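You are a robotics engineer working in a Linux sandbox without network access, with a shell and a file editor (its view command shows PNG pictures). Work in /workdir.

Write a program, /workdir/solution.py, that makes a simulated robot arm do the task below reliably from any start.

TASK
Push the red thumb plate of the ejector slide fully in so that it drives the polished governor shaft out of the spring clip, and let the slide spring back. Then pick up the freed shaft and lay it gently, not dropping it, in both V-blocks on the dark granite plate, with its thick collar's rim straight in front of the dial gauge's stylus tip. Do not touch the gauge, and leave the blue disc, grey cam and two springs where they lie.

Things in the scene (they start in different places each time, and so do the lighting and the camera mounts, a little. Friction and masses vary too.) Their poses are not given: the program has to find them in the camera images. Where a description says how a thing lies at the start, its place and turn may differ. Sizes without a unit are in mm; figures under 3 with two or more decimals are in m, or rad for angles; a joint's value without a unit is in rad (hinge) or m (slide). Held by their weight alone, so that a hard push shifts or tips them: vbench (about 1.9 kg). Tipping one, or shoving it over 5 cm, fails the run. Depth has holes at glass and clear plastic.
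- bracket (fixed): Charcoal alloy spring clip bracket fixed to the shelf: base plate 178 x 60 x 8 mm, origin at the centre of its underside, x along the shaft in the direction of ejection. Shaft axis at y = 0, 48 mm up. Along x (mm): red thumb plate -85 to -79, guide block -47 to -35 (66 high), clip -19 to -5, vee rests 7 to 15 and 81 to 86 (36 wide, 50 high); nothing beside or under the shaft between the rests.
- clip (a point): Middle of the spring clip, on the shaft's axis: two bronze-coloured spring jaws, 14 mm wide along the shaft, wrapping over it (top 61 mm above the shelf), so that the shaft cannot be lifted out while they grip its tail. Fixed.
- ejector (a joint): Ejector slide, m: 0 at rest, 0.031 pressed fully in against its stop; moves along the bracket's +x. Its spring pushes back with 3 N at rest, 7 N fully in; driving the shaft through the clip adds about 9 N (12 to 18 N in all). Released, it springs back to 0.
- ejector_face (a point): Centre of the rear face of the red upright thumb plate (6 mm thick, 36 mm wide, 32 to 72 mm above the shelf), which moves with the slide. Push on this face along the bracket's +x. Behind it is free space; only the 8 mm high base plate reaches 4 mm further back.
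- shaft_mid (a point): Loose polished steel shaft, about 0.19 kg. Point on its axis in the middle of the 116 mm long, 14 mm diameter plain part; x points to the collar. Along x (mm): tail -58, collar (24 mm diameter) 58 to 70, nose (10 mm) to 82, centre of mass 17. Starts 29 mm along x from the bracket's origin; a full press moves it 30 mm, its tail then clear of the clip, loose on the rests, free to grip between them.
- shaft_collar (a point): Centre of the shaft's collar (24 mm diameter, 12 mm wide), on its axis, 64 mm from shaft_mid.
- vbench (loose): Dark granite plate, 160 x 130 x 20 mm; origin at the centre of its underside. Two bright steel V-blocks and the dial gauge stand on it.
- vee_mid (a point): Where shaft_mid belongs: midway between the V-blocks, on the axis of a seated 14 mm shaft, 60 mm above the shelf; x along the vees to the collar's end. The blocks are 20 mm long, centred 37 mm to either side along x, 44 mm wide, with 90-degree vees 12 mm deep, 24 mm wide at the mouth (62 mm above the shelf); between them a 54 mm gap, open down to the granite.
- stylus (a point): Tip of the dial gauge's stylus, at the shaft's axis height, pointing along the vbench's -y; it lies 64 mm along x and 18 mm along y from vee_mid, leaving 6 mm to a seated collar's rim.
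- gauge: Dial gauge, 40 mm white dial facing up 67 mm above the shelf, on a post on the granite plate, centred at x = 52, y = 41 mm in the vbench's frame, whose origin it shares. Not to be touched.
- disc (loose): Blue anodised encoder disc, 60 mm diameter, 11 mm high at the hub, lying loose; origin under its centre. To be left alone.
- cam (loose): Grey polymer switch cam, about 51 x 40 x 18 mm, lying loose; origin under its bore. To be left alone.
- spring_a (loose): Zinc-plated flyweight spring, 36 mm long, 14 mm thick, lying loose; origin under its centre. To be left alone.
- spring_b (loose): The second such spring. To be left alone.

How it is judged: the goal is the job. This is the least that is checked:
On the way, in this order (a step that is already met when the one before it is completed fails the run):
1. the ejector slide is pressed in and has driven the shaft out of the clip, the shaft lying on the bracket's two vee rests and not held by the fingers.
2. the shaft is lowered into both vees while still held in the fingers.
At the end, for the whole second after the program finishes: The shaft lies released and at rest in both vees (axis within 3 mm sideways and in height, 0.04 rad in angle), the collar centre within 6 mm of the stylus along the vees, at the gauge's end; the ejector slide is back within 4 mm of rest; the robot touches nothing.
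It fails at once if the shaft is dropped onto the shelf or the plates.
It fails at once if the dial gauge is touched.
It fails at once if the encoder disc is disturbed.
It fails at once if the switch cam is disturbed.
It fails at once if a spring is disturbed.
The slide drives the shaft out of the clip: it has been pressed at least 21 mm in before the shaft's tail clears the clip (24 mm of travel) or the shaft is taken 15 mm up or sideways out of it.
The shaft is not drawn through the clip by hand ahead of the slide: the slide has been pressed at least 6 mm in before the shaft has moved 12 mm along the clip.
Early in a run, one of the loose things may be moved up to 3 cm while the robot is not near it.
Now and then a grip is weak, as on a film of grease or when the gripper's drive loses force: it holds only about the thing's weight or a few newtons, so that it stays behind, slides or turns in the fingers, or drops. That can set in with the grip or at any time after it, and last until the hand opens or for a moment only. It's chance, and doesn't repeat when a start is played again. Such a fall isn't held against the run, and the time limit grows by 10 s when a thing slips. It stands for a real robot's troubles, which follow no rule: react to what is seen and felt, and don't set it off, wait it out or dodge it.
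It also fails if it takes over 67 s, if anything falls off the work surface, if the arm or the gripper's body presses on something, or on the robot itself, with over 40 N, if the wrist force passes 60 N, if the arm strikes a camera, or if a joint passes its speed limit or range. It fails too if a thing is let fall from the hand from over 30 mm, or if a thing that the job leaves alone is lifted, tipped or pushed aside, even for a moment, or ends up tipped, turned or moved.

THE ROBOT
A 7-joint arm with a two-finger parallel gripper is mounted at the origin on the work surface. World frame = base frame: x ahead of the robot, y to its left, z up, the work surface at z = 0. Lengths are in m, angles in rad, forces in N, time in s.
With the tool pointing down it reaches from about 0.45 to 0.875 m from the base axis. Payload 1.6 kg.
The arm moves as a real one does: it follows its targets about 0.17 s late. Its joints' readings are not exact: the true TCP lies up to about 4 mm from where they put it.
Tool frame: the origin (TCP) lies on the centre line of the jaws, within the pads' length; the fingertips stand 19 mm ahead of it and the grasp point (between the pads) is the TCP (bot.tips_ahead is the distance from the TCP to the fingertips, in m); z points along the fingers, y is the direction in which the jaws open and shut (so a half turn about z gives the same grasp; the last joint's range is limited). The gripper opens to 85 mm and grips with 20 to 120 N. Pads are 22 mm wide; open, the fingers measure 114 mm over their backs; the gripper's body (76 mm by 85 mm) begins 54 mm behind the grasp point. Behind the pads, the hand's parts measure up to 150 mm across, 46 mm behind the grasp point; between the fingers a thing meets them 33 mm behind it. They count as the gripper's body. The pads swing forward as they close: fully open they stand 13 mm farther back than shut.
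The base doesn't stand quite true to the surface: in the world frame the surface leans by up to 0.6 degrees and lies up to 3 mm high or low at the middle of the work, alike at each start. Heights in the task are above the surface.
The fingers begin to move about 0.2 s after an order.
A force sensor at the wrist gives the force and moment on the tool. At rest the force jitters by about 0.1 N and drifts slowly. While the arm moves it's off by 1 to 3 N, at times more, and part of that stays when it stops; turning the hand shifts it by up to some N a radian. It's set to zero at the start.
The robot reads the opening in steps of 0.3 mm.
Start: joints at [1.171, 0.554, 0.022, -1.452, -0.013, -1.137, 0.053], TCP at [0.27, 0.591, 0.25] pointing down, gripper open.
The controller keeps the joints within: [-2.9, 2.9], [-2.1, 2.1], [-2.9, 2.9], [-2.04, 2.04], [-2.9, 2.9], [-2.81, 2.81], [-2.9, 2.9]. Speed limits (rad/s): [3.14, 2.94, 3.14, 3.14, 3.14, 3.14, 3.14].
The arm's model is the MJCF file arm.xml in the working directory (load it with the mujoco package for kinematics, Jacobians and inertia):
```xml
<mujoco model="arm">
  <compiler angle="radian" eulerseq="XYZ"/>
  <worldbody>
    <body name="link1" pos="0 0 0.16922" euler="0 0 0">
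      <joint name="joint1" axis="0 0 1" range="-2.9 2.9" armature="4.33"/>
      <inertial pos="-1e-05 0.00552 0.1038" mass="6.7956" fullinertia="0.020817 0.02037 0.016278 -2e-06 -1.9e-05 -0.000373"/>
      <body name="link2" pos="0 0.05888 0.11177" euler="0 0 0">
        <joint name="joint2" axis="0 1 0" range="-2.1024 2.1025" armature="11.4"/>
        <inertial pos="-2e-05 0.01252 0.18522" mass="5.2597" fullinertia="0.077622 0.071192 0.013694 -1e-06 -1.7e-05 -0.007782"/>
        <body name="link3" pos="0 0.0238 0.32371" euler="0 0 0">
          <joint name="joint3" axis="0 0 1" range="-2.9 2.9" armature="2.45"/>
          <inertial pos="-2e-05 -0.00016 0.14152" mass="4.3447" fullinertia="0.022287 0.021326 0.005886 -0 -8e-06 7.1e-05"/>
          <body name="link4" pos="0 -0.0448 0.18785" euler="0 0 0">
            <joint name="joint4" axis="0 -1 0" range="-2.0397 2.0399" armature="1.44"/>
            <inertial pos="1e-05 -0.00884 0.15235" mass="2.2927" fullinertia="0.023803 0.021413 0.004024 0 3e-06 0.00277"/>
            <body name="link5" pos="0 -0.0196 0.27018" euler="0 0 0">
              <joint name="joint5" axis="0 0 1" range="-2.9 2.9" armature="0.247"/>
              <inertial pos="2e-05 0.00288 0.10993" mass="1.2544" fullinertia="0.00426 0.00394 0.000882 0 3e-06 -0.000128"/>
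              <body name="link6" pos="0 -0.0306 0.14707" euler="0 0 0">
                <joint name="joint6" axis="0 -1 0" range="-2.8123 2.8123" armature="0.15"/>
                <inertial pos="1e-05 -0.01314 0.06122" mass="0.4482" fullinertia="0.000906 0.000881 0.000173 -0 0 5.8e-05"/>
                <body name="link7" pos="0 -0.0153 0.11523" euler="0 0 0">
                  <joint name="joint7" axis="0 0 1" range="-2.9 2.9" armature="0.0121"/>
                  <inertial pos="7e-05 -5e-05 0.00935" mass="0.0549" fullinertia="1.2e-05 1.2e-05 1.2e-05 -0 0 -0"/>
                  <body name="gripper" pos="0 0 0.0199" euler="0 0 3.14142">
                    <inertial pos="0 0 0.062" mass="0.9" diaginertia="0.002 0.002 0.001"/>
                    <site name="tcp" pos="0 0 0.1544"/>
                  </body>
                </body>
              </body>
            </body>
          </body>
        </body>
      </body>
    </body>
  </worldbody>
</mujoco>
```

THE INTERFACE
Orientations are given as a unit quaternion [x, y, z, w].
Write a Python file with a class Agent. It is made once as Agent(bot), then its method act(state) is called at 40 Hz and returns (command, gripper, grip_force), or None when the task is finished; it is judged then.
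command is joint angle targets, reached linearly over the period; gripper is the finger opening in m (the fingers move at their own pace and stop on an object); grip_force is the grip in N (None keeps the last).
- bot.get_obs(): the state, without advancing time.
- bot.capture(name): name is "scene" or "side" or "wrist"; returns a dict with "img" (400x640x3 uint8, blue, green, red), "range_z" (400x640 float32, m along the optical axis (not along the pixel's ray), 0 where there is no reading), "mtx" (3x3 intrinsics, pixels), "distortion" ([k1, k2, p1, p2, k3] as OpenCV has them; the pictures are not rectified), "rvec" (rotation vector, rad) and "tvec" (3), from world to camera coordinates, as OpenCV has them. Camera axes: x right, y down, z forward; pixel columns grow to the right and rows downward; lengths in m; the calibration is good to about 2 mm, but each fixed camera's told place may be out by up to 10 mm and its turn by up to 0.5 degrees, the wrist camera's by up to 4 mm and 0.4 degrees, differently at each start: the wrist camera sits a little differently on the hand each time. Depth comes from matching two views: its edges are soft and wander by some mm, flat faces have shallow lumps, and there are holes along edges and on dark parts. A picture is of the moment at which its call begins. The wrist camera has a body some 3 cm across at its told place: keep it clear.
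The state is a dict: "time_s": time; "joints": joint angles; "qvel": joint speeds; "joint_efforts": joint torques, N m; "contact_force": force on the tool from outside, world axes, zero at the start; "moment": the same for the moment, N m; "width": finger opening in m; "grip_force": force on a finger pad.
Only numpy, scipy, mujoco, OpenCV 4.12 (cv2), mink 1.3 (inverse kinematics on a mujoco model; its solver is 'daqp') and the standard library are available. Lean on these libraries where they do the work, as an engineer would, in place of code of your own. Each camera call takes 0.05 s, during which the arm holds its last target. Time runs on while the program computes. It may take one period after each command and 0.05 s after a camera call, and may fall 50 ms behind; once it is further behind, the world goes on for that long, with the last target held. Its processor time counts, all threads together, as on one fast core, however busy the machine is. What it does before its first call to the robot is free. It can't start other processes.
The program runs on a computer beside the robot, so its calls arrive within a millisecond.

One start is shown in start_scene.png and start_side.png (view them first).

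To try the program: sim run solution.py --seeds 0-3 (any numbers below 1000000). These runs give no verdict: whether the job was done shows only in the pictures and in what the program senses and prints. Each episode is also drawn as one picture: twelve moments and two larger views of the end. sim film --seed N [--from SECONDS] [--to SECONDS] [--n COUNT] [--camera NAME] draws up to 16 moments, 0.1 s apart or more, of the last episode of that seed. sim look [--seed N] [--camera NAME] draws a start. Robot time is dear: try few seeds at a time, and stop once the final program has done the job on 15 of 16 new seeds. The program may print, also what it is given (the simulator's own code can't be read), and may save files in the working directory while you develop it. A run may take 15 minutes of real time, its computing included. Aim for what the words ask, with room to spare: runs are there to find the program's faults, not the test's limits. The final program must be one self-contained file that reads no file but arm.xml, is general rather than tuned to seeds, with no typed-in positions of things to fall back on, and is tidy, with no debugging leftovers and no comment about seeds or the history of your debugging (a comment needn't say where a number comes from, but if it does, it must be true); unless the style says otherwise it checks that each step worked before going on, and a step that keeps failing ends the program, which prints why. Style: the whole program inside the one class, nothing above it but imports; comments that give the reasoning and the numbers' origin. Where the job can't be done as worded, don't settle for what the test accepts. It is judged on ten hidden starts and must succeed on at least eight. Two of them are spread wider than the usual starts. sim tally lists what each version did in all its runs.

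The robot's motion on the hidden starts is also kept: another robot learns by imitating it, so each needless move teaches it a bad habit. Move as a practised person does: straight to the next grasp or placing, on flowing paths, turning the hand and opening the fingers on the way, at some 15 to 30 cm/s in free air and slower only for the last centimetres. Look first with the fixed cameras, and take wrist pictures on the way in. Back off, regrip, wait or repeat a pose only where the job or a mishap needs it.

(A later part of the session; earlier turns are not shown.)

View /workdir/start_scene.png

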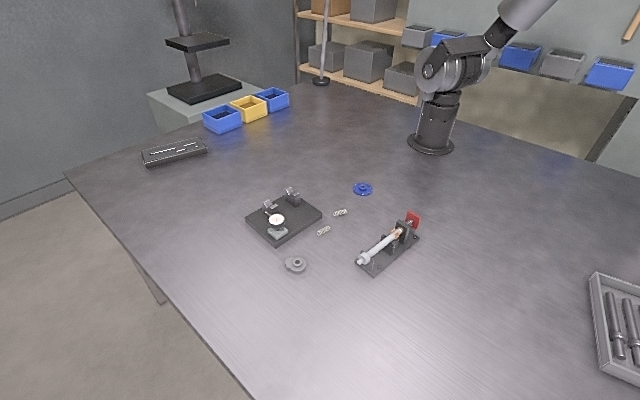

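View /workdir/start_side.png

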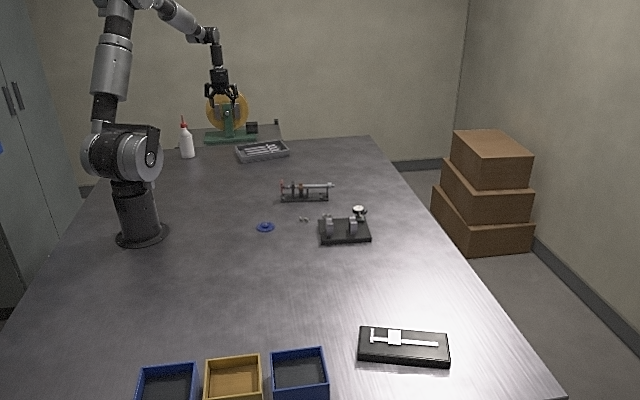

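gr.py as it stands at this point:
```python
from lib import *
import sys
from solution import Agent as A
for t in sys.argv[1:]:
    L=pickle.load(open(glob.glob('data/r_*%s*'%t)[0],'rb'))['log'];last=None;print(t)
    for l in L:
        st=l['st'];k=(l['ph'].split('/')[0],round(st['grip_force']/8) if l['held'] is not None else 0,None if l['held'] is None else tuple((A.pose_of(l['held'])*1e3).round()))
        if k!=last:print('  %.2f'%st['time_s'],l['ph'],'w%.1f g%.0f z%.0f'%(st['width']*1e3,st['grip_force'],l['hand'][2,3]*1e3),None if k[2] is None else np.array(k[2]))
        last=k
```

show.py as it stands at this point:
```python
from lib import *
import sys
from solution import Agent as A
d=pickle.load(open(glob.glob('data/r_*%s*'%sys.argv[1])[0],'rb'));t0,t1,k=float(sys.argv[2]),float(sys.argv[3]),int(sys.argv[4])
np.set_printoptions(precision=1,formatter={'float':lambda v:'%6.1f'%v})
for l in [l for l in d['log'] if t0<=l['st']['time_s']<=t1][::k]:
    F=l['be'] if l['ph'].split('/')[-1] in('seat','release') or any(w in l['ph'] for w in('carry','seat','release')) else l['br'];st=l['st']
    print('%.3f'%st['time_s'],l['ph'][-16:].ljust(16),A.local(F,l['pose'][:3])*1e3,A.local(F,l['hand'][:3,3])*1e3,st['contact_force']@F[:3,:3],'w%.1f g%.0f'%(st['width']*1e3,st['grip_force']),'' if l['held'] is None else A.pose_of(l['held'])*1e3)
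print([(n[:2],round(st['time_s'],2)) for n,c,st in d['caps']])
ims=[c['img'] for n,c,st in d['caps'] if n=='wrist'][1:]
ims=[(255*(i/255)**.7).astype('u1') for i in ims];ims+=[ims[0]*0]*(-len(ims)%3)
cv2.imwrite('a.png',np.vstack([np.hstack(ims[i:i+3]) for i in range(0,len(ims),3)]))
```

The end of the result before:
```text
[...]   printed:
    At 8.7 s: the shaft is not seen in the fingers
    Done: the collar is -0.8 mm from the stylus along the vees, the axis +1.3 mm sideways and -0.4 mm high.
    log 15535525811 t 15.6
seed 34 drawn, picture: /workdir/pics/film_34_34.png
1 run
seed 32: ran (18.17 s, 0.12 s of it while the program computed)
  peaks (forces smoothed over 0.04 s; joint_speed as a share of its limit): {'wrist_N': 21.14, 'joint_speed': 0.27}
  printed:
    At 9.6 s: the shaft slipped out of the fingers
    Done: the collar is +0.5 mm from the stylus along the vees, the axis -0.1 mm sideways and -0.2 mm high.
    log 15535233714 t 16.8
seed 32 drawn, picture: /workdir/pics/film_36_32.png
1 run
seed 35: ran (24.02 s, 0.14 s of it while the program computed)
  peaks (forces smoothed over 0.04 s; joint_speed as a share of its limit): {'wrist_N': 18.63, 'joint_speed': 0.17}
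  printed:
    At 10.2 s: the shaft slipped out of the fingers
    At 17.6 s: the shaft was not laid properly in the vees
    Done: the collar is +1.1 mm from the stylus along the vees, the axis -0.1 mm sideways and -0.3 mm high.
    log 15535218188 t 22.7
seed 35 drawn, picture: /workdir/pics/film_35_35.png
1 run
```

```bash
cd /workdir; python3 gr.py 282950 525811 233714 218188; python3 show.py 218188 0 0 1; cp a.png b.png;python3 show.py 282950 7 11 4
```

View /workdir/a.png

View /workdir/b.png

```text
282950
  0.00 eject/follow w85.5 g0 z250 None
  5.40 pick/follow w-0.0 g7 z63 None
  7.85 carry/follow w12.0 g60 z47 [-7.  0. -1. -0.  1.]
  8.57 carry/follow w13.4 g10 z128 [-7.  0. -1. -0.  1.]
  8.60 carry/follow w14.0 g2 z130 [-7.  0. -1. -0.  1.]
  9.45 take_stock/follow w14.0 g0 z151 [-7.  0. -1. -0.  1.]
  10.50  w14.0 g0 z149 [-7.  0. -1. -0.  1.]
525811
  0.00 eject/follow w85.5 g0 z250 None
  4.17 pick/follow w0.0 g6 z66 None
  6.72 carry/follow w12.0 g57 z49 [-8.  0. -1.  0.  2.]
  7.05 carry/follow w12.3 g42 z61 [-8.  0. -1.  0.  2.]
  7.17 carry/follow w12.6 g36 z84 [-8.  0. -1.  0.  2.]
  7.20 carry/follow w11.7 g64 z90 [-8.  0. -1.  0.  2.]
  8.32 carry/follow w14.3 g0 z154 [-8.  0. -1.  0.  2.]
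  8.70 take_stock/follow w18.0 g0 z154 [-8.  0. -1.  0.  2.]
  8.93 take_stock/until w0.0 g0 z152 None
  9.78 pick/follow w36.0 g0 z150 None
  11.55 carry/follow w12.0 g43 z25 [ -8.   0. -14.   0.   1.]
  11.57 carry/follow w11.2 g61 z25 [ -8.   0. -14.   0.   1.]
  11.70 carry/follow w11.2 g60 z25 [ -8.   0. -14.   0.   1.]
  12.47 carry/follow w11.2 g59 z157 [ -8.   1. -14.   0.   6.]
  12.90 carry/follow w11.2 g59 z171 [ -8.   0. -14.  -1.   6.]
  13.30 carry/follow w11.2 g59 z140 [ -8.   0. -14.  -2.   6.]
  13.75 seat w11.2 g59 z83 [ -8.   0. -14.  -2.   6.]
  14.53 seat w11.2 g60 z75 [ -8.   0. -14.  -2.   6.]
  14.55 release/until w11.2 g60 z75 None
  15.62  w36.0 g0 z141 None
233714
  0.00 eject/follow w85.5 g0 z250 None
  5.72 pick/follow w-0.0 g7 z67 None
  8.15 carry/follow w12.0 g57 z50 [  -7.   -0.   -2.   -0. -159.]
  9.00 carry/follow w13.4 g9 z134 [  -7.   -0.   -2.   -0. -159.]
  9.03 carry/follow w14.0 g1 z136 [  -7.   -0.   -2.   -0. -159.]
  9.57 take_stock/until w0.0 g0 z149 None
  10.38 pick/follow w36.0 g0 z147 None
  12.25 carry/follow w12.0 g39 z25 [ -8.   0. -14.   0. -38.]
  12.28 carry/follow w11.2 g61 z25 [ -8.   0. -14.   0. -38.]
  12.40 carry/follow w11.2 g60 z25 [ -8.   0. -14.   0. -38.]
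  13.82 carry/follow w11.2 g59 z170 [ -9.   1. -14.   6. -30.]
  14.22 carry/follow w11.2 g59 z162 [ -9.   1. -14.   8. -30.]
  14.60 carry/follow w11.2 g59 z135 [ -9.   1. -14.   9. -31.]
  15.03 seat w11.2 g59 z83 [ -9.   1. -14.   9. -31.]
  15.75 release/until w11.2 g60 z74 None
  16.82  w36.0 g0 z140 None
218188
  0.00 eject/follow w85.5 g0 z250 None
  6.47 pick/follow w0.0 g7 z63 None
  8.89 carry/follow w12.3 g60 z46 [ -7.   1.  -1.   0. -39.]
  8.92 carry/follow w12.0 g58 z46 [ -7.   1.  -1.   0. -39.]
  9.49 carry/follow w14.6 g0 z108 [ -7.   1.  -1.   0. -39.]
  10.17 take_stock/until w0.0 g0 z146 None
  10.97 pick/follow w36.0 g0 z146 None
  12.79 carry/follow w11.4 g61 z21 [-22.   0. -15.  -0. -38.]
  12.97 carry/follow w11.4 g60 z21 [-22.   0. -15.  -0. -38.]
  14.64 carry/follow w11.4 g60 z169 [-21.   1. -15.  -1. -33.]
  15.04 carry/follow w11.4 g60 z158 [-21.   1. -15.  -3. -35.]
  15.42 carry/follow w11.4 g60 z130 [-22.   1. -15.   0. -37.]
  15.84 seat w11.4 g60 z78 [-22.   1. -15.   0. -37.]
  16.47 seat w11.4 g60 z70 [-22.   1. -15.   0. -37.]
  16.54 release/until w11.4 g61 z70 None
  17.62 take_stock/follow w36.0 g0 z136 None
  18.14 pick/follow w36.0 g0 z139 None
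  20.07 carry/follow w12.3 g61 z57 [-7.  0. -1. -1.  1.]
  20.09 carry/follow w12.0 g58 z57 [-7.  0. -1. -1.  1.]
  20.62 carry/follow w12.0 g58 z92 [-8.  1. -0. -7. 10.]
  21.09 seat w12.0 g58 z62 [-8.  1. -0. -7. 10.]
  21.59 release/until w12.0 g59 z58 None
  22.67  w36.0 g0 z123 None
0.000 eject/follow     [ 146.3  948.4  252.4] [ 146.0  948.8  252.5] [   0.0    0.0    0.0] w85.5 g0 
[('wr', 0.0), ('sc', 0.0), ('wr', 4.19), ('wr', 4.67), ('wr', 7.52), ('wr', 7.89), ('wr', 10.72), ('wr', 10.97), ('wr', 11.89), ('wr', 14.64), ('wr', 15.04), ('wr', 15.42), ('wr', 16.54), ('wr', 17.62), ('wr', 17.89), ('wr', 18.14), ('wr', 19.12), ('wr', 20.62), ('wr', 21.59), ('wr', 22.67)]
7.000 pick/follow      [  66.1   -1.6   78.0] [  58.8   -5.2  110.7] [   1.6   -0.4    0.5] w36.0 g0 
7.100 pick/follow      [  66.3   -1.3   64.9] [  63.3   -3.7   92.6] [   0.4   -0.7   -0.4] w36.0 g0 
7.200 pick/follow      [  66.3   -1.2   55.8] [  65.3   -2.4   76.2] [   1.1   -0.2   -0.5] w36.0 g0 
7.300 pick/follow      [  66.2   -1.2   50.3] [  66.3   -1.7   64.1] [   1.0    0.1   -0.2] w36.0 g0 
7.400 pick/follow      [  66.2   -1.2   48.3] [  66.3   -1.4   55.8] [   0.3    0.1   -0.1] w36.0 g0 
7.500 pick/until       [  66.2   -1.2   48.0] [  66.3   -1.3   51.2] [   0.7    0.4   -0.6] w36.0 g0 
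7.600 pick/until       [  66.2   -1.2   48.0] [  66.4   -1.3   49.4] [   1.2    0.0   -0.4] w36.0 g0 
7.700 pick/until       [  66.2   -1.2   48.0] [  66.6   -1.3   49.0] [   1.0   -0.0   -0.4] w33.5 g0 
7.800 pick/until       [  66.2   -1.2   48.0] [  66.6   -1.3   48.9] [   1.0    0.0   -0.4] w18.9 g0 
7.900 carry/follow     [  28.5 -431.7   46.7] [  28.8 -431.9   44.5] [   0.8   -0.4    5.8] w12.0 g58 [  -7.4    0.0   -0.8   -0.1    1.1]
8.000 carry/follow     [  28.5 -431.7   57.7] [  28.8 -431.8   44.6] [   1.7   -0.9    1.3] w12.0 g58 [  -7.4    0.0   -0.8   -0.1    1.1]
8.100 carry/follow     [  28.7 -430.9   76.7] [  26.9 -431.2   47.6] [   0.8   -0.4   -3.6] w12.0 g58 [  -7.4    0.0   -0.8   -0.1    1.1]
8.200 carry/follow     [  29.7 -426.6   98.1] [  26.2 -430.8   59.6] [   0.9   -0.6   -3.7] w12.0 g58 [  -7.4    0.0   -0.8   -0.1    1.1]
8.300 carry/follow     [  32.0 -416.8  114.1] [  28.2 -429.5   80.0] [   0.6   -0.4   -2.7] w12.0 g58 [  -7.4    0.0   -0.8   -0.1    1.1]
8.400 carry/follow     [  35.8 -398.3  126.8] [  30.5 -424.3  100.4] [   1.7   -0.1   -2.4] w12.0 g58 [  -7.4    0.0   -0.8   -0.1    1.1]
8.500 carry/follow     [  40.2 -372.2  135.3] [  33.2 -412.5  116.2] [   0.9   -0.2   -2.4] w12.0 g58 [  -7.4    0.0   -0.8   -0.1    1.1]
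8.600 carry/follow     [  43.7 -345.0  140.3] [  37.1 -392.3  127.7] [   1.3   -0.8   -1.1] w14.0 g2 [  -7.4    0.0   -0.8   -0.1    1.1]
8.700 carry/follow     [  46.0 -317.5  143.4] [  41.3 -367.0  135.7] [   2.1   -0.1   -0.9] w14.0 g0 [  -7.4    0.0   -0.8   -0.1    1.1]
8.800 carry/follow     [  47.2 -289.7  145.6] [  45.4 -340.0  141.3] [   1.0   -0.5    0.3] w14.0 g0 [  -7.4    0.0   -0.8   -0.1    1.1]
8.900 carry/follow     [  47.2 -261.9  146.9] [  47.9 -312.4  144.8] [   0.9    0.7   -0.3] w14.0 g0 [  -7.4    0.0   -0.8   -0.1    1.1]
9.000 carry/follow     [  46.0 -234.1  147.6] [  48.7 -284.5  146.8] [   1.2   -1.3   -1.0] w14.0 g0 [  -7.4    0.0   -0.8   -0.1    1.1]
9.100 carry/follow     [  43.7 -206.4  147.7] [  48.4 -256.7  148.0] [   2.0   -1.2    0.3] w14.0 g0 [  -7.4    0.0   -0.8   -0.1    1.1]
9.200 carry/follow     [  39.0 -171.9  147.0] [  46.7 -228.8  148.7] [   0.8   -0.2    0.4] w14.0 g0 [  -7.4    0.0   -0.8   -0.1    1.1]
9.350 carry/follow     [  30.0 -178.8  151.0] [  36.7 -211.3  153.2] [   0.3    1.2   -1.2] w14.0 g0 [  -7.4    0.0   -0.8   -0.1    1.1]
9.450 ake_stock/follow [   5.2  272.5  150.6] [  12.5  258.7  152.4] [   0.9    0.6   -0.3] w14.0 g0 [  -7.4    0.0   -0.8   -0.1    1.1]
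9.550 stock/wait/until [   5.2  272.5  150.6] [   7.3  269.6  151.7] [   0.2    0.7   -0.1] w14.0 g0 [  -7.4    0.0   -0.8   -0.1    1.1]
9.650 stock/wait/until [   5.2  272.5  150.6] [   5.6  272.4  151.2] [   0.6    0.5    0.1] w14.0 g0 [  -7.4    0.0   -0.8   -0.1    1.1]
9.800 stock/wait/until [   5.2  272.5  150.6] [   5.4  272.5  150.9] [   0.6   -0.1    0.0] w14.0 g0 [  -7.4    0.0   -0.8   -0.1    1.1]
9.900 stock/wait/until [   5.2  272.5  150.6] [   5.4  272.4  150.9] [   0.4   -0.0   -0.2] w14.0 g0 [  -7.4    0.0   -0.8   -0.1    1.1]
10.050 stock/wait/until [   5.2  272.5  150.6] [   5.4  272.3  150.8] [   0.5    0.2    0.0] w14.0 g0 [  -7.4    0.0   -0.8   -0.1    1.1]
10.150 stock/wait/until [   5.2  272.5  150.6] [   5.4  272.3  150.8] [   0.5    0.4    0.2] w14.0 g0 [  -7.4    0.0   -0.8   -0.1    1.1]
10.300 stock/wait/until [   5.2  272.5  150.6] [   5.3  272.4  150.8] [   0.6    0.4   -0.1] w14.0 g0 [  -7.4    0.0   -0.8   -0.1    1.1]
10.400 stock/wait/until [   5.2  272.5  150.6] [   5.3  272.5  150.8] [   0.4    0.3   -0.2] w14.0 g0 [  -7.4    0.0   -0.8   -0.1    1.1]
10.500                  [   5.2  272.5  150.6] [   5.3  272.5  150.8] [   0.5    0.4    0.1] w14.0 g0 [  -7.4    0.0   -0.8   -0.1    1.1]
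[('wr', 0.0), ('sc', 0.0), ('wr', 3.15), ('wr', 3.65), ('wr', 6.47), ('wr', 6.85), ('wr', 9.22), ('wr', 9.68), ('wr', 9.95), ('wr', 10.22), ('wr', 10.5)]
```

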